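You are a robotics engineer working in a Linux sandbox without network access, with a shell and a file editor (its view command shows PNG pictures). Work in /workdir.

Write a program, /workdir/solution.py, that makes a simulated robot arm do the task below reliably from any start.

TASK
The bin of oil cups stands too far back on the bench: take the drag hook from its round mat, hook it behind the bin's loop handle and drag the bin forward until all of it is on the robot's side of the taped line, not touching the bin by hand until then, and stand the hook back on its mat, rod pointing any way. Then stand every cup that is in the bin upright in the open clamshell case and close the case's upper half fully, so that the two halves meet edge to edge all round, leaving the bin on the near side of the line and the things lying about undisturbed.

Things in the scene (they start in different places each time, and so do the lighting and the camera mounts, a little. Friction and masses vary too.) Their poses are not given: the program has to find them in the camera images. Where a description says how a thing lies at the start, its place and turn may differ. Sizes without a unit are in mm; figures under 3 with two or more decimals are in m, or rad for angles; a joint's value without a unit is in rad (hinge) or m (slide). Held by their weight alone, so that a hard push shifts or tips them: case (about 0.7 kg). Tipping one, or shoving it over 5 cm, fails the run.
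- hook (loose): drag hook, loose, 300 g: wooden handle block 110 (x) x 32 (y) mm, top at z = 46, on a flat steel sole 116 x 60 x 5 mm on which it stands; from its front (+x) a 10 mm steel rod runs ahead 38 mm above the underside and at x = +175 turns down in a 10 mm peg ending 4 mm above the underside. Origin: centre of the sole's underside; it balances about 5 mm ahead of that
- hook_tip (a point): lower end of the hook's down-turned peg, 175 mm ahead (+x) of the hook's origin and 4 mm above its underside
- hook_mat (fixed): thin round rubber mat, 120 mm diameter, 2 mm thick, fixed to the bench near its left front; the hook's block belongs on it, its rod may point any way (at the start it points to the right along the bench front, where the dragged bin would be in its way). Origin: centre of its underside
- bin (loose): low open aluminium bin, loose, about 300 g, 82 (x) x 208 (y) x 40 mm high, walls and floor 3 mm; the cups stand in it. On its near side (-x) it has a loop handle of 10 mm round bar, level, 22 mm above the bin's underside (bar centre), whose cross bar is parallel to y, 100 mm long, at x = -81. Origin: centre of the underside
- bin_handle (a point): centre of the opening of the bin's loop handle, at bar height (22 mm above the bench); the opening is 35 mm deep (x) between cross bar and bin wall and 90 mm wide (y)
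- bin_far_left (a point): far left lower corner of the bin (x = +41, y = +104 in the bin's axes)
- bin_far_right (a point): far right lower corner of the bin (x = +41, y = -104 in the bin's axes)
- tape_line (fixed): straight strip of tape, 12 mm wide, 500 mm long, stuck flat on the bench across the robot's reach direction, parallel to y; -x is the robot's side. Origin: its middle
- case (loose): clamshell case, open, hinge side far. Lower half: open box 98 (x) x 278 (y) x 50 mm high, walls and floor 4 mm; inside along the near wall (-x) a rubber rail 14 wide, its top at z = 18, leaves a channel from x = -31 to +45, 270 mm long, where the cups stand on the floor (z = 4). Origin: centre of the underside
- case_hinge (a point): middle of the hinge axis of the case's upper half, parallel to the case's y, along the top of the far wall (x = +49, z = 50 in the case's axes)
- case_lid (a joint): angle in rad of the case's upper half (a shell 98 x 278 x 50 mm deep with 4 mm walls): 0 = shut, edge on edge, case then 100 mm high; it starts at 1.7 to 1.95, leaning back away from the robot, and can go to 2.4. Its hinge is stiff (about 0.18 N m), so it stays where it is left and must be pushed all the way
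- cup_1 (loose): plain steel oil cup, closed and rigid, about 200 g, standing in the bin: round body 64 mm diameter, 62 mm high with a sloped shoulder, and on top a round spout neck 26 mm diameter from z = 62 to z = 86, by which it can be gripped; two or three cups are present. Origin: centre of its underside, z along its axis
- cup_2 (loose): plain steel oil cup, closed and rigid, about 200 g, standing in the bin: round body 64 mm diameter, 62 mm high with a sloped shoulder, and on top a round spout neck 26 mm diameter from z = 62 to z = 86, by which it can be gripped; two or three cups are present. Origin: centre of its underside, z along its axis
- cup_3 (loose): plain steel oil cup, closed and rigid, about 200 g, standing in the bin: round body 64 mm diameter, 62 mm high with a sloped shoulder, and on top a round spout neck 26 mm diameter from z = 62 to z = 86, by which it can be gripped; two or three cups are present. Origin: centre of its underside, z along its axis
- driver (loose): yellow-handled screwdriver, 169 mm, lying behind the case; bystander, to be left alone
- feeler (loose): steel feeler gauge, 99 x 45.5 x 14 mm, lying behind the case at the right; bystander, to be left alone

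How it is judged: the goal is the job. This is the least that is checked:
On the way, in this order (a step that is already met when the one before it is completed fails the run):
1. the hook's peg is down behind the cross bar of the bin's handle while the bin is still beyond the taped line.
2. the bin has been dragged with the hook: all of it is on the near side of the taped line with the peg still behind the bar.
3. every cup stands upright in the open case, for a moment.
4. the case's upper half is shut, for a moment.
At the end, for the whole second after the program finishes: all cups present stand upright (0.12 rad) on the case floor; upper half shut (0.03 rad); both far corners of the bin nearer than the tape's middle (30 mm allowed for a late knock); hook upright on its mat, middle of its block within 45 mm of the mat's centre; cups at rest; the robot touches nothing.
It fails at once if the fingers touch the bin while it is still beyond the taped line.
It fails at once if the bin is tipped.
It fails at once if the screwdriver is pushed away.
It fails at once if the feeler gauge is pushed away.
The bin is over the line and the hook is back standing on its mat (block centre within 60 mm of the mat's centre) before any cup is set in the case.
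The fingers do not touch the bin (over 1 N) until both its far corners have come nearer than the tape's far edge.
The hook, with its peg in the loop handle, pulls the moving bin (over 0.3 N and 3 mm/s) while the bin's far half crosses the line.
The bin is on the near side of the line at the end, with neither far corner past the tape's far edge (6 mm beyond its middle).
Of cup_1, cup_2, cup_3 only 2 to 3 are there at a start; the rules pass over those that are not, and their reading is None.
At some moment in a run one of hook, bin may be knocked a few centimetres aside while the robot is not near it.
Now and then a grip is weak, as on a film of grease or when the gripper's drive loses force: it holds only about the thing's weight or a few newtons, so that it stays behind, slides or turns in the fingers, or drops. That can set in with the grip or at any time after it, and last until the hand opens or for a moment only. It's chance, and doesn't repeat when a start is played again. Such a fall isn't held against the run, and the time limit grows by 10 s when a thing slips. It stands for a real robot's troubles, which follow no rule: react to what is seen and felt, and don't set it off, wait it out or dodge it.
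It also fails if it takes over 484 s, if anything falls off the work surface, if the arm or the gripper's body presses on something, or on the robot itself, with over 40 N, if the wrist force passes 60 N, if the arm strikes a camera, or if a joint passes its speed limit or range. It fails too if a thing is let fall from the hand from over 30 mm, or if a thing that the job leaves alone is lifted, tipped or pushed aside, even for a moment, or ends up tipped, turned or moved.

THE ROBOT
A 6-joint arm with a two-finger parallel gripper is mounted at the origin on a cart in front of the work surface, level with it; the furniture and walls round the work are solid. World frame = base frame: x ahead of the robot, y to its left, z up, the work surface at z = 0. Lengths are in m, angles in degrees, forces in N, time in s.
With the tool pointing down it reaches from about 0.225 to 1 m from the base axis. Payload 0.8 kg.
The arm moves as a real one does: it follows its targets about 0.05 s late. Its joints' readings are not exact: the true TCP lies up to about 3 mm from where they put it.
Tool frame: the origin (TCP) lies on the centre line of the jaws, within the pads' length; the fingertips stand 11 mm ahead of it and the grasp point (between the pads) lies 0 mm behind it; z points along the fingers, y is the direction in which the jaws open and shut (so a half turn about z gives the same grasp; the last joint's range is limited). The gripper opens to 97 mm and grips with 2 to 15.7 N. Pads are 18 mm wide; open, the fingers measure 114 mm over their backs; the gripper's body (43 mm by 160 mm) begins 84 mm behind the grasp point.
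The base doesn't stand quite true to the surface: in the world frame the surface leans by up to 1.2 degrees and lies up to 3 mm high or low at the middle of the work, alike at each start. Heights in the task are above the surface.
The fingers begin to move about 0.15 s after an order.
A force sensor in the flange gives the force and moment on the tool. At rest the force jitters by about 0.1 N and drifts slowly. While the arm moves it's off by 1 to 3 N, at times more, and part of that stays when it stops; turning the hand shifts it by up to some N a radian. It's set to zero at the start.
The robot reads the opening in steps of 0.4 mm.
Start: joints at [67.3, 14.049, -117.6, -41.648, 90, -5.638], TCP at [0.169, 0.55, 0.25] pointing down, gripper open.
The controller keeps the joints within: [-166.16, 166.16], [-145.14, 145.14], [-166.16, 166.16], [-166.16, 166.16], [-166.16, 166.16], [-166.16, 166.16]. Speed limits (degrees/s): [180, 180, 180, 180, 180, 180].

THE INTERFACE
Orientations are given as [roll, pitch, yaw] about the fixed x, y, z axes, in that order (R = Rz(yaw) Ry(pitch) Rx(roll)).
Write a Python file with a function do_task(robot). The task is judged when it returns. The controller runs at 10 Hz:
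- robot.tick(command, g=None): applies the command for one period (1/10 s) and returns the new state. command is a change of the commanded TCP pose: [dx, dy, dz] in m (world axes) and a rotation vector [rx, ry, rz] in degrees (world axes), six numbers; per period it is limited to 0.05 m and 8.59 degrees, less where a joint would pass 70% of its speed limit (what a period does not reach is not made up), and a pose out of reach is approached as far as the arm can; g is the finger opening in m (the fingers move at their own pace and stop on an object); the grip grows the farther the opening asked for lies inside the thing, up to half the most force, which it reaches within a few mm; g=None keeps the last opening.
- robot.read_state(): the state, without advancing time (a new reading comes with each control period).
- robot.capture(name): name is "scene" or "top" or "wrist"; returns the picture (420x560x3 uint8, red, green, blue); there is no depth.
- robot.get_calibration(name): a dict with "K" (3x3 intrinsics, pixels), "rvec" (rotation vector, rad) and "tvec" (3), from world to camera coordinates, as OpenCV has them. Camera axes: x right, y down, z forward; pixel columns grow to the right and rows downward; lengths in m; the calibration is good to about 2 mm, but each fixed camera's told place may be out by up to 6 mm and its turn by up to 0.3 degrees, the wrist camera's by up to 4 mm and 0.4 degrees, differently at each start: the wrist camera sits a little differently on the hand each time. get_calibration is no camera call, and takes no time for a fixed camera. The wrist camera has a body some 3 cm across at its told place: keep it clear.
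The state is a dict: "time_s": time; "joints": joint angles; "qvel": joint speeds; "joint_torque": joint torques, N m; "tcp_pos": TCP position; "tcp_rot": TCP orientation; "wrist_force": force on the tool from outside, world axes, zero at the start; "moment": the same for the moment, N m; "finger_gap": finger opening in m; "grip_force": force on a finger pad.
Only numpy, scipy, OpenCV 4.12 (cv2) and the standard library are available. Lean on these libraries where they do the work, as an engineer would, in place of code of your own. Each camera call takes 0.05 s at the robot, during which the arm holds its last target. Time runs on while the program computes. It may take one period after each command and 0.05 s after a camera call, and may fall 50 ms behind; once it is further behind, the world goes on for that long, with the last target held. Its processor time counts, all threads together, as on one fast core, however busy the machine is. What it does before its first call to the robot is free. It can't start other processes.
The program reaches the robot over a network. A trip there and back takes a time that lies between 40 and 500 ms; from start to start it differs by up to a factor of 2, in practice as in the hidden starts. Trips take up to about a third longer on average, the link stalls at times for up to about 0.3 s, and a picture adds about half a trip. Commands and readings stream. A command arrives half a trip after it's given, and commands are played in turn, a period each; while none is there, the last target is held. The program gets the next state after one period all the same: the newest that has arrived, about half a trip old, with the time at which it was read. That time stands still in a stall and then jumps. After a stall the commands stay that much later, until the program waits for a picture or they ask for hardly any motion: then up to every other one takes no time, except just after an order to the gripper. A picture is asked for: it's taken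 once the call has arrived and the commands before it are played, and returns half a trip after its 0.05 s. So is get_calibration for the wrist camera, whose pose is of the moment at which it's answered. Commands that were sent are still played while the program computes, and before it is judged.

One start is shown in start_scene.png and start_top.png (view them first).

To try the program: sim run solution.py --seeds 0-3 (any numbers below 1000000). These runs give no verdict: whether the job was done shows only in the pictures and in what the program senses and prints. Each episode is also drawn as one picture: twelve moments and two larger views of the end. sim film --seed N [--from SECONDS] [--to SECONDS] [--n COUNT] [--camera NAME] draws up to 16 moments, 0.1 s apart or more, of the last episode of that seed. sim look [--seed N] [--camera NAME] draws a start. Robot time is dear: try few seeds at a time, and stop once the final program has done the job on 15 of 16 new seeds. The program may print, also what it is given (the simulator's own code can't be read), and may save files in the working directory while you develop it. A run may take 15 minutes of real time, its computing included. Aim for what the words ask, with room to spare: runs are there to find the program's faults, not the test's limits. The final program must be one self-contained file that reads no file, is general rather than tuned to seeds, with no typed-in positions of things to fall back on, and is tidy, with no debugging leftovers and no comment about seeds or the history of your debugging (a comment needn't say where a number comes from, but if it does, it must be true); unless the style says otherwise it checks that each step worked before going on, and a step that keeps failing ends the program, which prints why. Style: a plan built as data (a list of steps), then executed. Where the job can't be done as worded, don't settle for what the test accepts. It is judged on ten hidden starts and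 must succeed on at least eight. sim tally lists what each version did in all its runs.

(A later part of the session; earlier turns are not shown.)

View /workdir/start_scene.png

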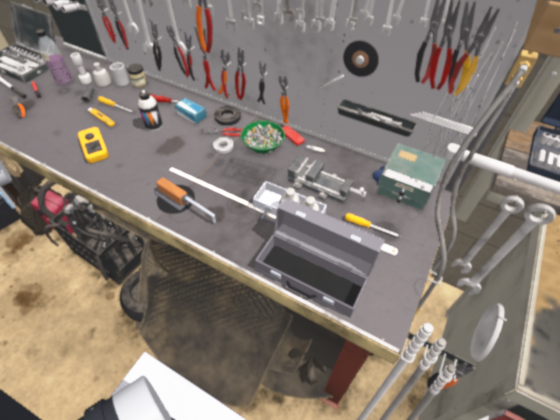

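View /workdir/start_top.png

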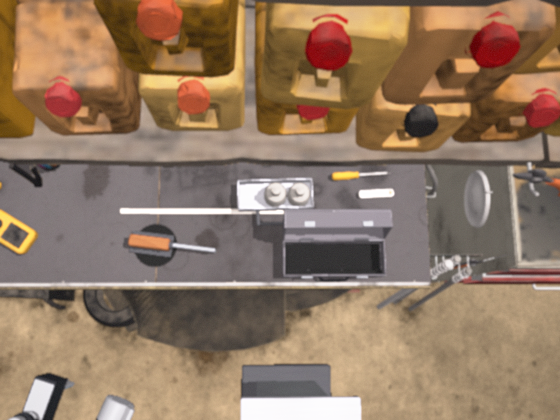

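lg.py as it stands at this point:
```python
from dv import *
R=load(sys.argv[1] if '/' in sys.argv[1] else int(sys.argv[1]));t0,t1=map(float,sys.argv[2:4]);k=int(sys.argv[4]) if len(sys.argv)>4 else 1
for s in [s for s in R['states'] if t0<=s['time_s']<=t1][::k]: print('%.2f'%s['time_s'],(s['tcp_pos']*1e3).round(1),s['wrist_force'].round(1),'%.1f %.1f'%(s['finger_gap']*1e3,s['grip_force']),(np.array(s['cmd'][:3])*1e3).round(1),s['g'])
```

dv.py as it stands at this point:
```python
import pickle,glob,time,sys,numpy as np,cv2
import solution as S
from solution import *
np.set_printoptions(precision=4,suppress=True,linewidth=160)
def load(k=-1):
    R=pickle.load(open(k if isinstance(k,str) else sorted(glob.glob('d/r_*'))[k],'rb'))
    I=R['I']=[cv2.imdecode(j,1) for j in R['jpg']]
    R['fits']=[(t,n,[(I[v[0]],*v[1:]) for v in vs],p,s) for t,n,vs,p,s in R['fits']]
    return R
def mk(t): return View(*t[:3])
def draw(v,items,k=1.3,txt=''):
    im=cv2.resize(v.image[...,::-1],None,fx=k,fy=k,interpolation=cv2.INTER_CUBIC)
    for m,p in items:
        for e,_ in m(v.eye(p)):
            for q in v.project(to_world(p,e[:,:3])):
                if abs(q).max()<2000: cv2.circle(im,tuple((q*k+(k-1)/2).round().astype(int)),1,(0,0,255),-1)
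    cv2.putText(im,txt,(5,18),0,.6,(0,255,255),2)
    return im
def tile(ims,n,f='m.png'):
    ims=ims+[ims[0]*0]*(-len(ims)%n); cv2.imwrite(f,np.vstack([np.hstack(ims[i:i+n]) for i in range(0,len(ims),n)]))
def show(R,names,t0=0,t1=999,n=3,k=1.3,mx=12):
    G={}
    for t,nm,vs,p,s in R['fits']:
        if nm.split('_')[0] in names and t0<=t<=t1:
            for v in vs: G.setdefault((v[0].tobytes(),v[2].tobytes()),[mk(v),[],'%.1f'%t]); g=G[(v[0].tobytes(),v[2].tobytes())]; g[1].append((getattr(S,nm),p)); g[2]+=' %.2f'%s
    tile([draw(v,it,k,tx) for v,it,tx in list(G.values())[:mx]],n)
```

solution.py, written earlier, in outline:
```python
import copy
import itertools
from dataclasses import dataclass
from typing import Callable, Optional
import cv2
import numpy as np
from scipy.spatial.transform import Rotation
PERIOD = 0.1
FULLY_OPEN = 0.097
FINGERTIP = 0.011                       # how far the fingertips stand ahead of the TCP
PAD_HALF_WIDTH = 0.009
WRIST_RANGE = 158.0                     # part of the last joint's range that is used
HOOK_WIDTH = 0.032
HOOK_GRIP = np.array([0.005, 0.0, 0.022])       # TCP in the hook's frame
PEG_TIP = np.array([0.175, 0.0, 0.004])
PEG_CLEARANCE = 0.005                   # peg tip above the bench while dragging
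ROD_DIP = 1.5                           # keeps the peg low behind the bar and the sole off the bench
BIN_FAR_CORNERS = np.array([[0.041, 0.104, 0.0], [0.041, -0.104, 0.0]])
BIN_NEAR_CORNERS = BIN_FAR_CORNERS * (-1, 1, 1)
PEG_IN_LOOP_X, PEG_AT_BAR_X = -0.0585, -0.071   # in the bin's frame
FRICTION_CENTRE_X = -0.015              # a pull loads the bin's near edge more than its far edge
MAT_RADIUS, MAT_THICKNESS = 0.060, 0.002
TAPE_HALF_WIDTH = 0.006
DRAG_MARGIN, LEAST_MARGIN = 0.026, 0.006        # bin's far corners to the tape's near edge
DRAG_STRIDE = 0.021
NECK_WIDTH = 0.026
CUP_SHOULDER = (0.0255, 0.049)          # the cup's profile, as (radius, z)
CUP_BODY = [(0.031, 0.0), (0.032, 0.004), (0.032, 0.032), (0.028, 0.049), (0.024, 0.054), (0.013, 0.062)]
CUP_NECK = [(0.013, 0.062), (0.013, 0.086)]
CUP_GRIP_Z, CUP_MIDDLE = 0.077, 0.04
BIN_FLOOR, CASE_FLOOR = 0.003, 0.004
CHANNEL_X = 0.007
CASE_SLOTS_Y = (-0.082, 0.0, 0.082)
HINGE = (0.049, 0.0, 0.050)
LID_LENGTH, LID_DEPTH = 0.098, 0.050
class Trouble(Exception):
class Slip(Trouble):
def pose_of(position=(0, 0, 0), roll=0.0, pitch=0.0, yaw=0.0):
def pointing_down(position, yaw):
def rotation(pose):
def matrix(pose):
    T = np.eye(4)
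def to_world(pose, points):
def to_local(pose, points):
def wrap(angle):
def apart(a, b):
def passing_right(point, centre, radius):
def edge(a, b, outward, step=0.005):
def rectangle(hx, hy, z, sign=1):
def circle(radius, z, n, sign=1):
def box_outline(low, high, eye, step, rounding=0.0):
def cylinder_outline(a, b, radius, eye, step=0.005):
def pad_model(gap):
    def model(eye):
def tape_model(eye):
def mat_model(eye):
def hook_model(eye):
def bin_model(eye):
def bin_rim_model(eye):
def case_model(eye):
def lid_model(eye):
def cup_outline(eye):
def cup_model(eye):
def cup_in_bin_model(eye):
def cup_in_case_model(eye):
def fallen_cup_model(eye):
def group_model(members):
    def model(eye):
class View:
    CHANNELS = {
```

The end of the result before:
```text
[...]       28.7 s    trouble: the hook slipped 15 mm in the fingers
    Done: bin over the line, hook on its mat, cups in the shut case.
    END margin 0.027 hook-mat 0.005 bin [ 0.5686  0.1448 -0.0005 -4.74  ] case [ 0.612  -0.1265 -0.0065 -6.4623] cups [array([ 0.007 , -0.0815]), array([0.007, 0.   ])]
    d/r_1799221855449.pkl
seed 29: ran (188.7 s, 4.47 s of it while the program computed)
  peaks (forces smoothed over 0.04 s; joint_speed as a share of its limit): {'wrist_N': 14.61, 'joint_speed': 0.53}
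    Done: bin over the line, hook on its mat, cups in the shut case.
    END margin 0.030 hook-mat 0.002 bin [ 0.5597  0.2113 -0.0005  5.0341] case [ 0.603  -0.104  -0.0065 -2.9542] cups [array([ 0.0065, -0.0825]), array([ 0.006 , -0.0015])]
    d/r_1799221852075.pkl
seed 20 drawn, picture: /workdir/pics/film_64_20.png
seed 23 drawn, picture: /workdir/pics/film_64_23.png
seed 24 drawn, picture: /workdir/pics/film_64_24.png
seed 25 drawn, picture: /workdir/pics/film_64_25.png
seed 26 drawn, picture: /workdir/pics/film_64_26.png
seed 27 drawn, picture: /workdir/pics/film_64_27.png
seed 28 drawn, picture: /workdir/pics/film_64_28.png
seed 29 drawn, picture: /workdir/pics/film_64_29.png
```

```bash
cd /workdir && awk '/^seed 26: ran/,/89.8/' a.txt | cut -c1-190 | grep -v "cup_in\|hook_model \[ -0"; python3 lg.py d/r_1799221694536.pkl 38 76 5
```

View /workdir/pics/film_64_26.png

```text
seed 26: ran (108.89 s, 2.5 s of it while the program computed)
  peaks (forces smoothed over 0.04 s; joint_speed as a share of its limit): {'wrist_N': 12.42, 'joint_speed': 0.49}
  printed:
       0.0 s  survey the bench
            pad_model [-0.0035  0.     -0.0025  0.      0.      0.    ] 2.60 (0.0s)
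            mat_model [0.575  0.3935 0.     0.     0.     0.    ] 1.89 (0.1s)
            bin_model [ 0.7015  0.1185  0.      0.      0.     -1.2117] 2.30 (0.2s)
            case_model [ 0.513  -0.086   0.      0.      0.      2.7695] 1.76 (0.6s)
            hook_model [   0.5745    0.388     0.        0.        0.     -103.5585] 3.12 (0.5s)
            tape_model [0.6477 0.3015 0.     0.     0.     0.    ] 2.60 (0.0s)
            tape_model [0.446  0.3935 0.     0.     0.     0.    ] 2.74 (0.0s)
       0.0 s  measure the case
            case_model [ 0.521  -0.09    0.      0.      0.      2.7695] 1.64 (0.2s)
            case_model [ 0.522  -0.091  -0.0055  0.      0.      2.5849] 2.15 (0.1s)
      11.1 s  measure the bin
            bin_model [0.6951 0.1163 0.     0.     0.     0.0606] 1.90 (0.1s)
            bin_rim_model [ 0.7091  0.1163  0.      0.      0.     -2.8475] 2.01 (0.2s)
            bin_rim_model [ 0.7086  0.1168 -0.002   0.      0.     -2.6051] 2.70 (0.0s)
            group_model [ 0.0035 -0.0668  0.0628  0.9797  0.      0.    ] 1.84 (0.2s)
            group_model [-0.0015  0.0648  0.0665  0.6201  0.      0.    ] 1.85 (0.2s)
            group_model [-0.0025  0.      0.0658  0.6487  0.      0.    ] 1.84 (0.3s)
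      17.8 s  align the fixed cameras
            group_model [-0.008   0.0035  0.      0.      0.      0.    ] 1.89 (0.0s)
            group_model [-0.006   0.0065  0.      0.      0.      0.    ] 1.80 (0.0s)
            tape_model [0.6542 0.2975 0.0011 0.     0.     0.    ] 2.58 (0.0s)
            mat_model [0.582  0.389  0.0027 0.     0.     0.    ] 1.89 (0.0s)
      17.8 s  take the hook
            hook_model [   0.5815    0.383     0.0027    0.        0.     -103.7207] 3.20 (0.1s)
            hook_model [   0.5795    0.3805    0.0027    0.        0.     -103.3966] 3.11 (0.1s)
            hook_model [   0.579     0.3855    0.0027    0.        0.     -103.2341] 2.70 (0.4s)
            mat_model [0.5805 0.391  0.0027 0.     0.     0.    ] 1.66 (0.0s)
      29.8 s  hook the bin's handle
            stride bin [ 0.7086  0.1168 -2.6051] peg [-0.1746  0.0902] hand [-0.0045  0.025   0.1622] F [-0.2  0.   0.3] -> yaw -34 b 0.037 after [ 0.6913  0.1288 -1.9546]
            bin_model [ 0.7086  0.1168 -0.002   0.      0.     -2.6051] 2.61 (0.0s)
            group_model [ 0.7096  0.1148 -0.002   0.      0.     -2.3645] 2.13 (0.1s)
            group_model [ 0.7096  0.1148 -0.002   0.      0.     -2.3645] 2.13 (0.1s)
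            group_model [ 0.001  -0.0015  0.      0.      0.      0.    ] 2.13 (0.0s)
      36.5 s  drag the bin over the line
            stride bin [ 0.7086  0.1168 -2.6051] peg [-0.0582  0.0274] hand [-0.0045  0.025   0.1622] F [-1.   0.4 -2.8] -> yaw -34 b 0.037 after [ 0.6913  0.1288 -1.9546]
            group_model [ 0.6943  0.1258 -0.002   0.      0.     -2.6764] 1.91 (0.1s)
            stride bin [ 0.6943  0.1258 -2.6764] peg [-0.0748  0.0396] hand [-0.005   0.0255 -0.    ] F [ 0.2 -0.2 -3. ] -> yaw -34 b 0.037 after [ 0.677   0.1378 -1.9978]
            group_model [ 0.675   0.1368 -0.002   0.      0.     -2.2384] 2.00 (0.1s)
            stride bin [ 0.675   0.1368 -2.2384] peg [-0.073   0.0404] hand [-0.005   0.0255 -0.    ] F [ 5.  -3.3 -2.5] -> yaw -34 b 0.037 after [ 0.6576  0.1488 -1.7299]
            group_model [ 0.6576  0.1478 -0.002   0.      0.     -1.7299] 1.91 (0.1s)
            stride bin [ 0.6576  0.1478 -1.7299] peg [-0.073   0.0414] hand [-0.005   0.0255 -0.    ] F [ 4.2 -2.9 -3.7] -> yaw -32 b 0.036 after [ 0.6399  0.1592 -0.8217]
            group_model [ 0.6414  0.1622 -0.002   0.      0.      2.0656] 2.04 (0.1s)
            stride bin [0.6414 0.1622 2.0656] peg [-0.0727  0.0417] hand [-0.005   0.0255  0.1622] F [ 5.2 -4.1 -3.4] -> yaw -15 b 0.015 after [0.6211 0.1675 0.9811]
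            group_model [ 0.6261  0.1695 -0.002   0.      0.      3.8684] 2.03 (0.1s)
            stride bin [0.6261 0.1695 3.8684] peg [-0.0767  0.0152] hand [-0.004   0.025   0.8108] F [ 6.7 -3.1 -3. ] -> yaw -7 b 0.008 after [0.6053 0.1715 1.8375]
            group_model [ 0.6068  0.1755 -0.002   0.      0.      8.8151] 1.87 (0.1s)
            stride bin [0.6068 0.1755 8.8151] peg [-0.0765  0.0139] hand [-0.0035  0.026   0.4865] F [-0.   0.5 -3.2] -> yaw -2 b 0.004 after [0.586  0.175  4.1872]
            group_model [ 0.587   0.18   -0.002   0.      0.     11.1647] 1.93 (0.1s)
            stride bin [ 0.587   0.18   11.1647] peg [-0.0775  0.0083] hand [-0.0035  0.026   0.4865] F [ 6.7 -0.8 -3.4] -> yaw -0 b 0.002 after [0.5662 0.1785 5.3033]
            group_model [ 0.5662  0.1855 -0.002   0.      0.     12.2808] 2.15 (0.1s)
            stride bin [ 0.5662  0.1855 12.2808] peg [-0.0772  0.0092] hand [-0.003   0.025   0.9729] F [ 6.6 -0.9 -3.7] -> yaw -0 b 0.003 after [0.5582 0.1849 9.9474]
            group_model [ 0.5582  0.1874 -0.002   0.      0.     12.3534] 2.14 (0.1s)
      59.8 s  stand the hook on its mat
            descend goal 0.0246 at 0.0271 contact True F [-4.  -5.6 10. ]
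      74.2 s  count the cups in the case
            case_model [ 0.51   -0.085  -0.0055  0.      0.     -0.4151] 0.39 (0.1s)
            case_model [ 0.5085 -0.084  -0.009   0.      0.      0.3234] 0.30 (0.1s)
      82.2 s    trouble: cannot make out the case (score 0.30)
      84.4 s  count the cups in the case
            case_model [ 0.51   -0.085  -0.0055  0.      0.     -0.3693] 0.39 (0.2s)
            case_model [ 0.509  -0.085  -0.008   0.      0.      0.1846] 0.30 (0.1s)
      89.8 s    trouble: cannot make out the case (score 0.30)
38.09 [508.7 241.8  25.3] [-0.4 -0.5 -2.6] 32.1 7.8 [-3.2  1.6  0. ] None
38.67 [500.8 253.5  25.4] [-0.6 -0.5 -3.2] 32.1 7.8 [-1.1  0.6  0. ] None
40.73 [481.9 264.5  26.7] [ 4.4 -2.6 -3. ] 32.1 7.9 [-4.5  2.8 -0. ] None
42.87 [463.4 275.7  26.3] [ 3.3 -3.  -3.2] 32.1 7.8 [-3.2  2.1  0. ] None
43.35 [461.3 277.5  26.3] [ 4.2 -2.9 -3.7] 32.1 7.8 [0. 0. 0.] None
45.48 [445.9 286.9  26.4] [ 4.7 -4.2 -3.8] 32.1 7.8 [-4.   0.9 -0. ] None
47.51 [424.1 291.7  26.4] [ 4.3 -3.8 -3.2] 32.1 7.9 [ 2.5  0.1 -0. ] None
48.01 [424.5 292.   26. ] [-0.2 -2.1 -2.8] 32.1 7.9 [ -4.7 -16.    0. ] None
48.52 [417.6 254.1  25.9] [-0.6 -0.1 -3.4] 32.1 7.8 [-3.5  0.9  0. ] None
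48.98 [408.1 221.8  26.3] [-0.2  0.2 -3.2] 32.1 7.8 [-1.2  0.3  0. ] None
50.98 [388.6 225.   27.2] [ 5.1 -2.7 -3.6] 32.1 7.8 [1.  0.1 0. ] None
51.51 [388.3 224.9  26.6] [ 3.5 -2.1 -2.4] 32.1 7.8 [-0.5 -3.1  0. ] None
52.00 [388.  207.   26.4] [-0.4 -0.9 -3. ] 32.1 7.8 [-5.1  0.9  0. ] None
54.09 [363.9 197.7  28.2] [ 5.5 -2.  -3.7] 32.1 7.9 [2.4 0.4 0. ] None
54.63 [363.3 197.6  27.3] [ 3.6 -1.  -2.5] 32.1 7.9 [-0.5 -8.8  0. ] None
55.12 [367.6 184.   28.1] [-0.6 -1.  -3.5] 32.1 7.8 [-5.8  1.1  0. ] None
57.29 [343.6 179.2  28.5] [ 5.8 -1.2 -3.4] 32.1 7.9 [-1.4  0.   0. ] None
57.78 [342.7 179.2  28.4] [ 5.5 -2.  -3.4] 32.1 7.9 [-1.4  0.  -0. ] None
59.69 [322.1 179.8  28. ] [ 5.8 -1.5 -3.3] 32.1 7.9 [-1.2  0.4  0. ] None
61.77 [313.9 182.5  28. ] [ 5.9 -1.3 -3.1] 32.1 7.9 [1.1 0.3 0. ] None
62.38 [313.5 182.7  24.5] [-0.1  0.3 -3.2] 32.1 7.8 [ 0.   0.  13.5] None
62.85 [315.1 184.1  60.2] [ 0.2  0.3 -4.1] 32.1 7.8 [0.  0.  5.9] None
63.32 [316.  184.6 118.3] [-0.3  0.2 -3.3] 32.1 7.8 [7.1 5.5 0. ] None
63.88 [329.7 195.1 127.2] [-1.5 -0.5 -3.8] 32.1 7.8 [14.7 11.3  0. ] None
64.38 [385.4 238.5 125.7] [-0.8 -0.5 -3.5] 32.1 7.8 [16.6 12.8  0. ] None
64.88 [465.8 301.2 125.5] [-0.8  0.6 -2.9] 32.1 7.8 [12.2  9.4  0. ] None
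65.38 [540.4 358.9 125.2] [-0.1 -0.4 -3.5] 32.1 7.8 [3.1 2.4 0. ] None
65.85 [579.9 388.7 125.3] [ 0.2 -0.  -2.9] 32.1 7.8 [ 0.   0.  -7.8] None
66.38 [585.9 392.4 112.9] [-0.3  0.6 -1.8] 32.1 7.8 [ 0.   0.  -9.2] None
66.88 [583.5 390.9  62.1] [ 0.   1.  -3.6] 32.1 7.8 [0. 0. 0.] None
67.91 [583.3 390.9  38.7] [-0.2 -0.3 -2.9] 32.1 7.8 [ 0.   0.  -0.8] None
68.44 [583.5 390.9  37.5] [-0.   0.3 -2.9] 32.1 7.8 [ 0.   0.  -0.1] None
68.92 [583.3 390.9  35.7] [-0.2 -0.5 -2.7] 32.1 7.8 [ 0.   0.  -0.1] None
69.40 [583.2 390.8  32.9] [ 0.1 -0.  -2.9] 32.1 7.8 [ 0.   0.  -0.8] None
69.93 [583.1 390.7  30.9] [ 0.  -0.2 -2.5] 32.1 7.8 [ 0.   0.  -0.6] None
70.37 [583.2 390.7  29.9] [-0.4 -0.2 -2.7] 32.1 7.8 [ 0.   0.  -0.1] None
70.85 [583.3 390.9  27.7] [-2.9 -2.9  4.8] 32.1 7.9 [0. 0. 0.] None
72.01 [583.6 390.8  27.1] [-4.  -5.9 10.3] 32.1 7.8 [0. 0. 0.] None
72.95 [582.7 390.6  26.4] [-0.3 -0.3  0.1] 54.9 0.0 [0.  0.  1.5] None
73.50 [582.6 390.5  26.6] [-0.1  0.  -0.1] 54.9 0.0 [ 0.  0. 12.] None
73.99 [582.9 390.7  65.8] [-0.8  0.1 -1.8] 54.9 0.0 [0. 0. 7.] None
74.49 [583.5 391.  121.5] [ 0.  -0.1 -0.2] 54.9 0.0 [0.  0.  9.7] None
74.97 [582.5 390.4 134.3] [-0.3 -0.1 -1.2] 66.2 0.0 [0.  0.  3.5] None
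75.46 [583.9 391.2 199.5] [-0.5 -0.1  0.5] 96.4 0.0 [ -2.1 -15.2   0. ] None
75.99 [579.5 361.1 202.7] [ 0.6  1.  -0.7] 96.4 0.0 [ -3.7 -26.4   0. ] None
```

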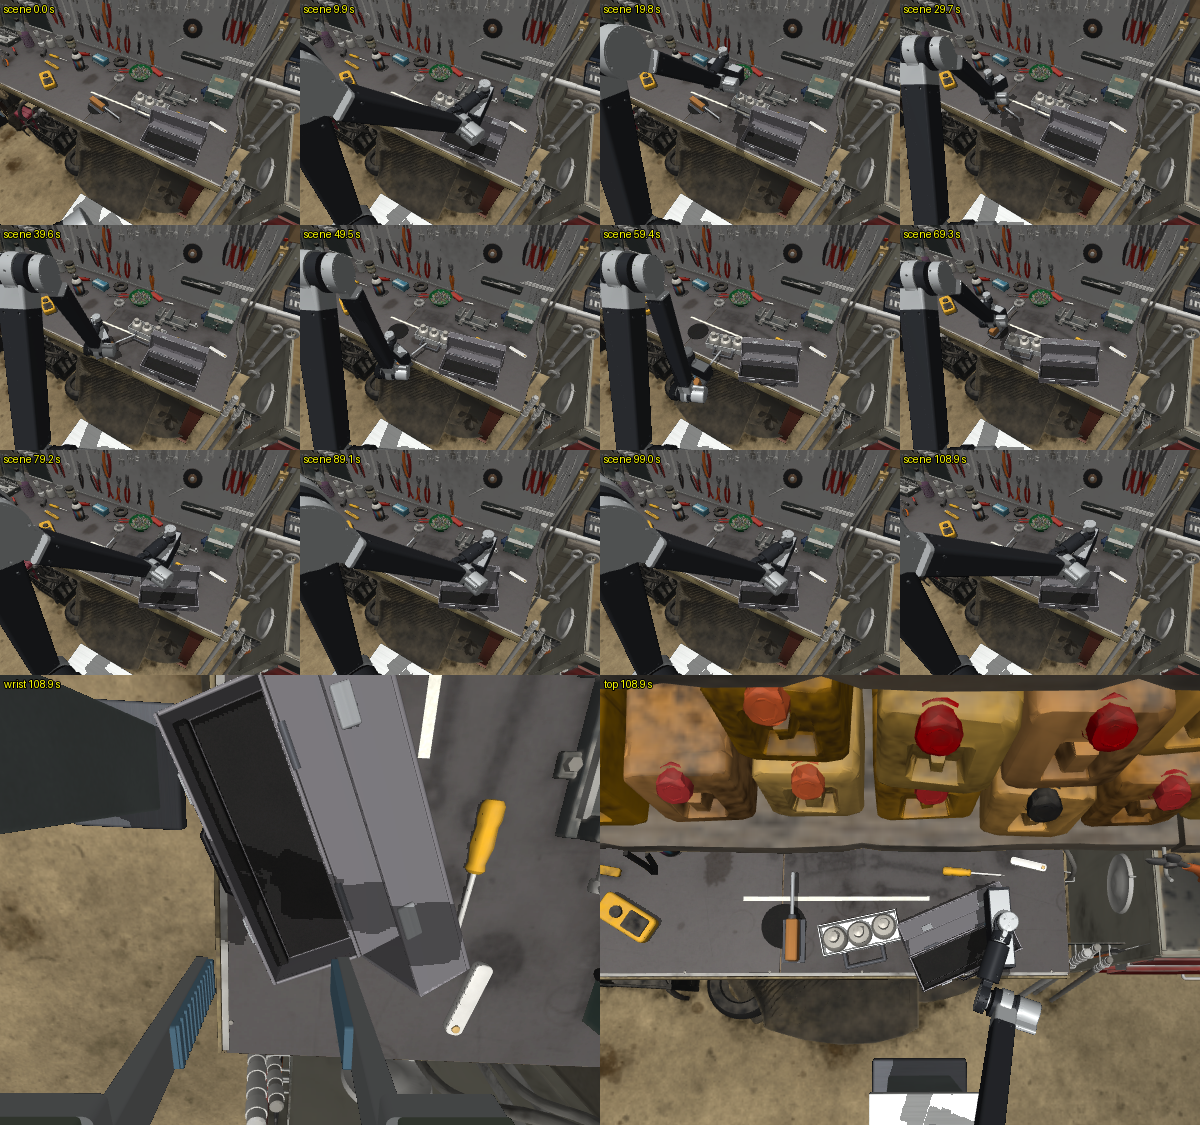

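```bash
cd /workdir && cat solution.py > p3.py && cat >> p3.py <<'E'

def do_task(robot):
    j=Job(robot); j.survey()
    print('LAY',*['%.4f'%v for v in (*j.bin[[0,1,5]],*j.case[[0,1,5]],*j.mat[:2],j.tape[0],j.edge[0])])
E
sim run p3.py --seeds 30-77 > lay.txt 2>&1; grep -cE "LAY" lay.txt; grep -E "Trace|Trouble" lay.txt; python3 - <<'E'
import re,numpy as np
from solution import *
L=[];s=None
for l in open('/workdir/lay.txt'):
    m=re.match(r'seed (\d+): ',l)
    if m:s=int(m[1])
    if 'LAY' in l:L.append([s]+[float(x) for x in l.split()[1:]])
L.append([26,.7086,.1168,-2.6,.522,-.091,2.6,.5805,.391,.654,.446])
np.save('/tmp/L.npy',L)
O=[]
for s,bx,by,bw,cx,cy,cw,mx,my,tx,ex in L:
    C=to_world(pose_of((bx,by,0),yaw=bw),(-.041,-.104,0));Lc=to_world(pose_of((bx,by,0),yaw=bw),(-.041,.104,0));P=to_world(pose_of((cx,cy,0),yaw=cw),[(.1,.139,0),(-.049,.139,0)])
    O.append((P[:,1].max()-C[1],'%d need %.0f run %.0f  matneed %.0f gap-208 %.0f binx-tape %.0f'%(s,(P[:,1].max()-C[1])*1e3,(C[0]-P[0,0])*1e3,(Lc[1]-my+.06)*1e3,(my-.06-P[:,1].max()-.208)*1e3,(bx-tx)*1e3)))
for o in sorted(O)[::-1]:print(o[1])
E
```

```text
43
    Traceback (most recent call last):
    program.Trouble: cannot make out the hook (score 0.48)
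    Traceback (most recent call last):
    program.Trouble: cannot make out the hook (score 0.87)
    Traceback (most recent call last):
    program.Trouble: cannot make out the hook (score 0.76)
    Traceback (most recent call last):
    program.Trouble: cannot make out the hook (score 0.79)
    Traceback (most recent call last):
    program.Trouble: cannot make out the hook (score 0.45)
50 need 147 run 57  matneed -234 gap-208 87 binx-tape 58
58 need 45 run 45  matneed -122 gap-208 78 binx-tape 68
26 need 38 run 47  matneed -108 gap-208 71 binx-tape 55
54 need 29 run 9  matneed -87 gap-208 58 binx-tape 32
39 need -22 run -5  matneed -36 gap-208 58 binx-tape 50
32 need -23 run -38  matneed -48 gap-208 71 binx-tape 12
61 need -24 run 22  matneed -152 gap-208 176 binx-tape 48
60 need -29 run -20  matneed 22 gap-208 8 binx-tape 29
37 need -30 run -7  matneed -54 gap-208 84 binx-tape 33
56 need -31 run 24  matneed -139 gap-208 169 binx-tape 30
67 need -33 run -66  matneed -65 gap-208 98 binx-tape 17
42 need -35 run -73  matneed -14 gap-208 48 binx-tape 15
49 need -36 run -92  matneed -91 gap-208 126 binx-tape 0
34 need -38 run -1  matneed -61 gap-208 99 binx-tape 10
46 need -39 run 19  matneed -97 gap-208 135 binx-tape 34
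38 need -39 run -32  matneed -132 gap-208 170 binx-tape 52
63 need -42 run -40  matneed -46 gap-208 87 binx-tape 20
71 need -45 run -24  matneed -142 gap-208 187 binx-tape 11
55 need -51 run -8  matneed -18 gap-208 69 binx-tape 11
47 need -51 run -12  matneed -14 gap-208 65 binx-tape 54
59 need -60 run -51  matneed 31 gap-208 29 binx-tape 15
31 need -62 run -10  matneed -24 gap-208 86 binx-tape 34
77 need -70 run -37  matneed -74 gap-208 144 binx-tape 21
70 need -72 run -25  matneed -31 gap-208 102 binx-tape 17
36 need -73 run -83  matneed 32 gap-208 41 binx-tape 17
52 need -75 run 25  matneed -50 gap-208 125 binx-tape 34
68 need -79 run -37  matneed 184 gap-208 -106 binx-tape 5
45 need -80 run -22  matneed -90 gap-208 170 binx-tape 33
75 need -87 run -41  matneed -103 gap-208 190 binx-tape 33
57 need -90 run -31  matneed -62 gap-208 152 binx-tape 19
35 need -92 run 15  matneed -15 gap-208 107 binx-tape 46
48 need -94 run -69  matneed 1 gap-208 92 binx-tape 30
41 need -107 run -80  matneed -124 gap-208 231 binx-tape 17
40 need -110 run -69  matneed 34 gap-208 76 binx-tape 8
74 need -111 run -30  matneed -84 gap-208 195 binx-tape 36
44 need -112 run 36  matneed -54 gap-208 166 binx-tape 38
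66 need -118 run -21  matneed 47 gap-208 71 binx-tape 2
64 need -134 run 5  matneed 38 gap-208 96 binx-tape 67
43 need -134 run -8  matneed -32 gap-208 166 binx-tape 50
73 need -136 run -27  matneed 5 gap-208 131 binx-tape 30
76 need -142 run -6  matneed -69 gap-208 211 binx-tape 37
62 need -178 run 12  matneed -17 gap-208 195 binx-tape 26
51 need -186 run 27  matneed -72 gap-208 257 binx-tape 65
53 need -255 run -117  matneed 108 gap-208 147 binx-tape -45
```

```bash
cd /workdir && mkdir -p s && cat > p4.py <<'E'
import pickle,time,hashlib
def do_task(robot):
    D=dict(state=robot.read_state(),cal={n:robot.get_calibration(n) for n in('top','scene','wrist')},im={n:robot.capture(n) for n in('top','scene','wrist')})
    f='s/%s.pkl'%hashlib.md5(D['im']['top'].tobytes()).hexdigest()[:8]; pickle.dump(D,open(f,'wb')); print('FILE',f)
E
sim run p4.py --seeds 30-99 > lay.txt 2>&1; python3 - <<'E'
import re,os
for l in open('/workdir/lay.txt'):
    m=re.match(r'seed (\d+): ',l)
    if m:s=int(m[1])
    if 'FILE' in l: os.rename('/workdir/'+l.split()[1],'/workdir/s/seed%d.pkl'%s)
E
cat > sv.py <<'E'
from dv import *
from multiprocessing import Pool
class Rb:
    def __init__(s,D): s.D=D
    def read_state(s): return s.D['state']
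    def get_calibration(s,n): return s.D['cal'][n]
    def capture(s,n): return s.D['im'][n]
def job(k): return Job(Rb(pickle.load(open('s/seed%d.pkl'%k,'rb'))))
def one(k):
    j=job(k); log=[]; f0=S.fit
    def f(m,*a,**kw):
        p,s=f0(m,*a,**kw); log.append('%s %.0f,%.0f,%.0f %.2f'%(m.__name__[:4],p[0]*1e3,p[1]*1e3,p[5],s)); return p,s
    S.fit=f; t=time.process_time()
    try: j.survey()
    except Trouble as e: log.append('FAIL')
    S.fit=f0
    it=[(m,p) for m,p in ((mat_model,j.mat),(bin_model,j.bin),(case_model,j.case),(hook_model,j.hook),(tape_model,j.tape),(tape_model,j.edge)) if p is not None]
    im=draw(j.first_views[0],it,1.3)[190:400,110:560].copy(); cv2.putText(im,str(k),(3,18),0,.6,(0,255,255),2)
    return '%d %s %.1fs'%(k,' | '.join(log),time.process_time()-t),im
if __name__=='__main__':
    ks=[int(x) for x in sys.argv[1:]] or list(range(30,100))
    with Pool(4) as P: O=P.map(one,ks)
    for o in O: print(o[0])
    pickle.dump(dict(zip(ks,[o[1] for o in O])),open('/tmp/O.pkl','wb'))
    tile([o[1] for o in O][:20],4)
E
python3 sv.py
```

```text
30 mode -3,1,0 2.60 | mat_ 581,-268,0 1.19 | bin_ 688,110,-3 1.67 | case 584,-188,1 1.59 | hook 506,-369,168 0.48 | FAIL 1.0s
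31 mode 2,4,0 2.39 | mat_ 583,329,0 1.53 | bin_ 682,142,1 1.36 | case 552,-164,-1 1.24 | hook 579,328,-110 2.80 | tape 648,252,0 2.10 | tape 454,329,0 2.38 1.6s
32 mode -0,0,0 2.60 | mat_ 550,371,0 1.51 | bin_ 672,160,1 1.73 | case 564,-109,-3 1.19 | hook 558,366,-98 2.90 | tape 660,272,0 1.75 | tape 450,371,0 2.82 1.5s
33 mode 3,0,0 2.61 | mat_ 512,-135,0 1.31 | bin_ 671,214,-1 1.97 | case 520,-58,-4 1.47 | hook 426,-203,-90 0.88 | FAIL 1.6s
34 mode -3,-1,0 2.53 | mat_ 573,406,0 1.64 | bin_ 664,178,-4 1.78 | case 522,-104,2 1.30 | hook 572,416,-98 2.86 | tape 654,257,0 1.65 | tape 449,406,0 2.80 1.6s
35 mode -4,2,0 2.42 | mat_ 560,396,0 1.39 | bin_ 690,218,2 1.87 | case 552,-128,6 1.44 | hook 554,384,-116 2.70 | tape 644,279,0 2.60 | tape 450,396,0 2.63 1.5s
36 mode -0,2,0 2.47 | mat_ 588,314,0 1.67 | bin_ 667,182,0 1.27 | case 606,-135,-1 1.33 | hook 596,305,-119 2.94 | tape 650,250,0 1.74 | tape 450,314,0 1.97 1.6s
37 mode -2,-0,0 2.51 | mat_ 601,354,0 1.92 | bin_ 688,135,-0 1.44 | case 561,-142,3 1.36 | hook 598,361,-112 3.03 | tape 655,255,0 2.48 | tape 454,354,0 2.85 1.6s
38 mode -2,2,0 2.51 | mat_ 548,467,0 1.57 | bin_ 700,172,0 1.12 | case 594,-113,1 0.91 | hook 554,467,-77 2.74 | tape 648,284,0 2.50 | tape 453,467,0 2.67 1.4s
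39 mode 0,2,0 2.55 | mat_ 573,356,0 1.53 | bin_ 713,158,3 1.98 | case 576,-111,-3 1.46 | hook 570,350,-83 2.61 | tape 662,252,0 2.37 | tape 456,356,0 2.34 1.2s
40 mode -2,-2,0 2.62 | mat_ 593,325,0 1.20 | bin_ 676,194,0 1.84 | case 589,-162,-6 1.14 | hook 583,320,-126 2.71 | tape 668,270,0 1.04 | tape 445,325,0 1.07 1.7s
41 mode 2,0,0 2.58 | mat_ 542,446,0 1.60 | bin_ 668,156,-2 1.63 | case 614,-199,4 1.27 | hook 542,449,-79 2.36 | tape 650,251,0 1.15 | tape 450,446,0 2.11 1.1s
42 mode -2,-1,0 2.42 | mat_ 546,362,0 1.78 | bin_ 680,186,2 2.12 | case 620,-97,2 1.50 | hook 554,362,-105 3.06 | tape 665,290,0 1.61 | tape 453,362,0 2.88 1.0s
43 mode 2,0,0 2.38 | mat_ 539,459,0 1.60 | bin_ 701,262,-1 1.74 | case 577,-122,5 1.86 | hook 537,457,-95 2.39 | tape 651,268,0 2.30 | tape 452,459,0 2.16 1.4s
44 mode -1,-2,0 2.61 | mat_ 548,455,0 1.62 | bin_ 703,235,-3 2.04 | case 538,-128,6 1.52 | hook 558,460,-82 2.90 | tape 665,256,0 2.25 | tape 457,455,0 2.82 1.3s
45 mode -3,0,0 2.85 | mat_ 550,436,0 1.21 | bin_ 691,180,-3 1.67 | case 578,-149,4 0.86 | hook 550,447,-82 2.27 | tape 658,250,0 1.34 | tape 452,436,0 1.51 1.9s
46 mode 2,0,0 2.35 | mat_ 590,341,0 1.63 | bin_ 679,80,-1 2.05 | case 521,-204,2 1.28 | hook 584,346,-90 2.87 | tape 645,248,0 2.11 | tape 451,341,0 2.71 1.2s
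47 mode 0,0,0 2.64 | mat_ 549,396,0 1.68 | bin_ 707,218,1 1.94 | case 566,-80,-6 1.36 | hook 557,396,-117 3.15 | tape 654,260,0 2.68 | tape 453,396,0 2.69 1.0s
48 mode 2,-2,0 2.49 | mat_ 606,301,0 1.58 | bin_ 690,134,-5 1.93 | case 616,-204,3 1.54 | hook 604,295,-109 2.98 | tape 660,246,0 1.51 | tape 452,301,0 2.83 1.1s
49 mode 1,2,0 2.31 | mat_ 550,354,0 1.60 | bin_ 646,102,3 1.73 | case 606,-182,1 1.29 | hook 557,362,-109 2.88 | tape 646,407,0 1.71 | tape 451,354,0 2.67 1.4s
50 mode -0,2,0 2.75 | mat_ 529,453,0 1.42 | bin_ 707,56,0 1.32 | case 526,-51,6 1.31 | hook 524,446,-88 2.62 | tape 649,253,0 1.80 | tape 446,453,0 2.44 1.4s
51 mode 0,-0,0 2.45 | mat_ 537,452,0 1.82 | bin_ 710,220,5 1.06 | case 540,-216,-4 1.33 | hook 544,452,-98 3.02 | tape 644,252,0 2.91 | tape 448,452,0 2.73 1.5s
52 mode -4,0,0 2.82 | mat_ 581,337,0 1.69 | bin_ 695,124,0 1.78 | case 512,-200,-8 1.39 | hook 577,350,-104 3.07 | tape 661,248,0 2.38 | tape 452,337,0 2.71 1.5s
53 mode 0,0,0 2.56 | mat_ 579,374,0 1.46 | bin_ 611,320,2 1.65 | case 604,-189,6 1.40 | hook 582,368,-92 2.76 | tape 656,250,0 2.94 | tape 451,374,0 2.73 1.1s
54 mode -1,-2,0 2.63 | mat_ 537,372,0 1.78 | bin_ 687,122,1 1.71 | case 542,-94,1 1.20 | hook 531,378,-69 3.00 | tape 656,330,0 1.79 | tape 454,372,0 2.80 1.1s
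55 mode 2,0,0 2.45 | mat_ 531,396,0 1.88 | bin_ 664,214,-1 2.11 | case 520,-82,-4 1.69 | hook 530,388,-88 2.87 | tape 653,254,0 1.80 | tape 446,396,0 2.76 1.1s
56 mode 2,2,0 2.60 | mat_ 597,376,0 1.87 | bin_ 684,73,-2 2.16 | case 522,-204,3 1.42 | hook 590,384,-78 2.49 | tape 654,252,0 2.09 | tape 456,376,0 2.80 0.9s
57 mode 2,0,0 2.67 | mat_ 538,419,0 1.66 | bin_ 667,192,-2 1.82 | case 548,-142,-2 1.16 | hook 549,421,-110 2.87 | tape 649,257,0 1.95 | tape 452,419,0 2.39 1.0s
58 mode 1,-0,0 2.47 | mat_ 565,386,0 1.64 | bin_ 716,100,0 2.28 | case 520,-102,-4 1.25 | hook 563,382,-102 3.02 | tape 648,255,0 2.66 | tape 451,386,0 2.67 1.0s
59 mode 0,-0,0 2.51 | mat_ 542,328,0 1.65 | bin_ 660,192,-3 1.85 | case 560,-110,-2 1.55 | hook 545,336,-112 3.00 | tape 645,267,0 1.78 | tape 446,328,0 2.79 1.0s
60 mode 2,3,0 2.67 | mat_ 567,320,0 1.40 | bin_ 686,176,-2 1.86 | case 578,-106,7 1.48 | hook 576,322,-110 2.86 | tape 657,288,0 1.50 | tape 454,320,0 2.54 1.5s
61 mode -2,-2,0 2.42 | mat_ 599,398,0 1.85 | bin_ 710,84,3 1.92 | case 560,-190,3 1.82 | hook 600,392,-121 3.18 | tape 662,249,0 2.82 | tape 453,398,0 2.79 1.5s
62 mode -3,0,0 2.44 | mat_ 520,406,0 1.63 | bin_ 682,227,3 1.50 | case 529,-199,-3 1.49 | hook 518,398,-85 2.09 | tape 656,248,0 1.37 | tape 450,406,0 1.71 1.2s
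63 mode -2,-2,0 2.65 | mat_ 548,357,0 1.12 | bin_ 665,148,0 1.35 | case 566,-138,0 1.03 | hook 548,354,-104 1.82 | tape 645,247,0 0.87 | tape 446,357,0 0.98 1.4s
64 mode -0,-0,0 2.53 | mat_ 578,341,0 1.34 | bin_ 715,215,0 1.88 | case 564,-164,-2 0.95 | hook 572,348,-100 2.08 | tape 648,253,0 1.34 | tape 448,341,0 1.27 1.1s
65 mode -2,-2,0 2.50 | mat_ 720,340,0 1.16 | bin_ 704,176,0 2.02 | case 556,-140,-4 1.68 | hook 658,344,-86 0.76 | FAIL 1.3s
66 mode -0,-2,0 2.34 | mat_ 538,350,0 1.73 | bin_ 652,231,-2 2.02 | case 532,-132,2 1.80 | hook 544,346,-111 3.10 | tape 651,256,0 1.37 | tape 445,350,0 2.83 0.9s
67 mode -4,3,0 2.58 | mat_ 560,296,0 1.30 | bin_ 653,68,1 1.52 | case 574,-212,-3 1.07 | hook 572,305,-117 2.55 | tape 636,-18,0 0.96 | tape 451,296,0 1.67 1.1s
68 mode 0,0,0 2.69 | mat_ 581,187,0 1.20 | bin_ 668,206,-2 1.61 | case 562,-116,1 0.92 | hook 553,287,-116 1.73 | tape 663,264,0 1.42 | tape 457,187,0 2.31 1.2s
69 mode 2,1,0 2.26 | mat_ 715,54,0 1.18 | bin_ 705,202,-4 2.09 | case 575,-150,3 1.72 | hook 727,-6,-87 0.78 | FAIL 1.4s
70 mode -0,-3,0 2.70 | mat_ 620,316,0 1.60 | bin_ 674,119,-4 1.98 | case 566,-203,6 1.78 | hook 612,316,-117 2.93 | tape 657,261,0 1.10 | tape 452,316,0 2.33 1.1s
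71 mode -2,0,0 2.53 | mat_ 559,394,0 1.35 | bin_ 664,88,-1 1.59 | case 548,-202,1 1.16 | hook 566,403,-79 2.01 | tape 652,245,0 1.33 | tape 452,394,0 1.11 1.2s
72 mode 1,2,0 2.63 | mat_ 550,-195,0 1.11 | bin_ 707,198,0 1.81 | case 538,-120,-6 1.11 | hook 460,-95,92 0.46 | FAIL 0.9s
73 mode 1,-0,0 2.67 | mat_ 542,345,0 1.51 | bin_ 675,189,3 1.82 | case 583,-203,6 1.41 | hook 544,334,-110 3.06 | tape 644,248,0 2.19 | tape 449,345,0 2.82 1.0s
74 mode 1,1,0 2.64 | mat_ 541,395,0 1.70 | bin_ 686,146,-2 2.08 | case 577,-210,2 1.52 | hook 551,402,-100 2.99 | tape 650,243,0 2.48 | tape 449,395,0 2.61 1.1s
75 mode -4,-1,0 2.60 | mat_ 536,400,0 1.42 | bin_ 690,135,3 1.70 | case 601,-201,2 1.49 | hook 527,409,-71 2.26 | tape 657,248,0 1.62 | tape 451,400,0 1.96 1.2s
76 mode -2,-2,0 2.72 | mat_ 590,415,0 1.74 | bin_ 688,184,2 1.97 | case 564,-208,3 0.89 | hook 588,411,-107 2.96 | tape 651,259,0 2.41 | tape 452,415,0 2.77 1.6s
77 mode -2,-1,0 2.44 | mat_ 557,366,0 1.66 | bin_ 674,128,0 1.91 | case 565,-187,-2 1.33 | hook 556,374,-88 3.00 | tape 653,255,0 1.86 | tape 452,366,0 2.70 1.5s
78 mode -4,4,0 2.62 | mat_ 552,412,0 1.23 | bin_ 652,88,-0 1.53 | case 577,-213,4 1.23 | hook 560,421,-84 2.08 | tape 637,50,0 1.16 | tape 449,412,0 1.16 1.2s
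79 mode -4,0,0 2.70 | mat_ 550,328,0 1.14 | bin_ 664,225,-0 1.52 | case 583,-126,-7 0.97 | hook 548,340,-107 1.69 | tape 647,259,0 1.39 | tape 451,328,0 1.16 1.0s
80 mode 0,-2,0 2.57 | mat_ 529,451,0 1.67 | bin_ 674,209,-2 2.27 | case 515,-180,2 1.30 | hook 526,456,-90 2.70 | tape 643,255,0 1.69 | tape 446,451,0 2.40 1.4s
81 mode 1,2,0 2.53 | mat_ 525,444,0 1.27 | bin_ 651,177,-1 2.17 | case 599,-116,1 1.51 | hook 534,446,-84 2.72 | tape 642,270,0 1.91 | tape 444,444,0 2.42 1.3s
82 mode 0,-0,0 2.46 | mat_ 564,441,0 1.89 | bin_ 682,170,2 2.14 | case 554,-116,6 1.84 | hook 560,433,-81 3.01 | tape 653,255,0 1.58 | tape 447,441,0 2.77 1.0s
83 mode -2,-1,0 2.55 | mat_ 575,338,0 1.41 | bin_ 728,203,3 1.21 | case 596,-116,-4 0.95 | hook 575,341,-86 2.87 | tape 654,263,0 2.46 | tape 456,338,0 2.65 1.1s
84 mode -2,0,0 2.47 | mat_ 532,305,0 1.12 | bin_ 684,140,2 2.27 | case 562,-206,5 1.25 | hook 529,302,-106 2.38 | tape 653,247,0 1.22 | tape 449,305,0 2.13 1.3s
85 mode -4,1,0 2.49 | mat_ 567,371,0 1.45 | bin_ 668,75,2 1.82 | case 559,-196,0 1.55 | hook 576,382,-85 2.55 | tape 661,252,0 2.30 | tape 455,371,0 2.74 1.0s
86 mode -2,-0,0 2.74 | mat_ 578,316,0 1.23 | bin_ 684,84,3 1.36 | case 512,-152,-1 1.24 | hook 582,326,-110 2.62 | tape 656,259,0 1.78 | tape 449,316,0 2.19 1.4s
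87 mode -4,-1,0 2.70 | mat_ 541,396,0 1.71 | bin_ 656,64,-4 2.26 | case 530,-196,-0 1.71 | hook 536,406,-93 3.09 | tape 646,280,0 2.29 | tape 449,396,0 2.84 1.5s
88 mode 1,0,0 2.50 | mat_ 556,348,0 1.73 | bin_ 696,255,-2 2.05 | case 618,-136,2 1.54 | hook 555,356,-98 2.98 | tape 652,257,0 2.44 | tape 457,348,0 2.83 1.4s
89 mode -4,0,0 2.63 | mat_ 545,399,0 1.89 | bin_ 670,200,2 1.85 | case 572,-83,-7 1.48 | hook 545,409,-109 3.11 | tape 660,307,0 1.77 | tape 451,399,0 2.82 1.2s
90 mode -2,1,0 2.71 | mat_ 517,-293,0 1.16 | bin_ 678,161,-2 1.66 | case 527,-215,-1 1.54 | hook 432,-208,-87 0.82 | FAIL 1.1s
91 mode 1,2,0 2.45 | mat_ 596,318,0 1.80 | bin_ 689,164,-1 1.80 | case 579,-171,-3 1.03 | hook 599,322,-105 3.06 | tape 657,255,0 2.11 | tape 447,318,0 2.73 1.5s
92 mode 1,1,0 2.73 | mat_ 549,356,0 1.47 | bin_ 664,98,2 2.11 | case 501,-206,-3 1.67 | hook 550,357,-87 2.85 | tape 656,266,0 2.13 | tape 449,356,0 2.67 1.6s
93 mode 1,2,0 2.40 | mat_ 534,451,0 1.58 | bin_ 665,162,-3 1.73 | case 576,-180,-1 0.85 | hook 539,459,-98 2.71 | tape 648,250,0 1.84 | tape 453,451,0 2.58 1.5s
94 mode -2,0,0 2.65 | mat_ 560,361,0 1.51 | bin_ 664,208,1 1.66 | case 532,-115,-6 1.82 | hook 555,362,-94 2.95 | tape 652,261,0 1.88 | tape 451,361,0 2.48 1.6s
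95 mode -2,-2,0 2.49 | mat_ 541,317,0 1.61 | bin_ 676,205,-2 2.10 | case 562,-88,-2 1.79 | hook 546,312,-103 3.05 | tape 649,245,0 1.00 | tape 452,317,0 2.67 1.1s
96 mode -2,2,0 2.68 | mat_ 570,410,0 1.85 | bin_ 670,120,-1 2.27 | case 602,-216,-0 1.65 | hook 573,420,-104 2.93 | tape 656,250,0 2.05 | tape 448,410,0 2.74 1.4s
97 mode -1,0,0 2.86 | mat_ 546,454,0 1.36 | bin_ 662,146,-4 1.49 | case 574,-186,6 1.45 | hook 554,446,-103 2.97 | tape 657,252,0 1.70 | tape 453,454,0 2.76 1.4s
98 mode -0,-1,0 2.48 | mat_ 515,-39,0 1.27 | bin_ 700,138,-2 2.01 | case 504,-112,-3 1.60 | hook 448,-106,-88 0.86 | FAIL 1.2s
99 mode -0,2,0 2.33 | mat_ 546,459,0 1.52 | bin_ 676,118,-3 1.62 | case 559,-209,6 1.96 | hook 545,456,-80 2.22 | tape 658,488,0 1.34 | tape 454,459,0 2.54 1.2s
```

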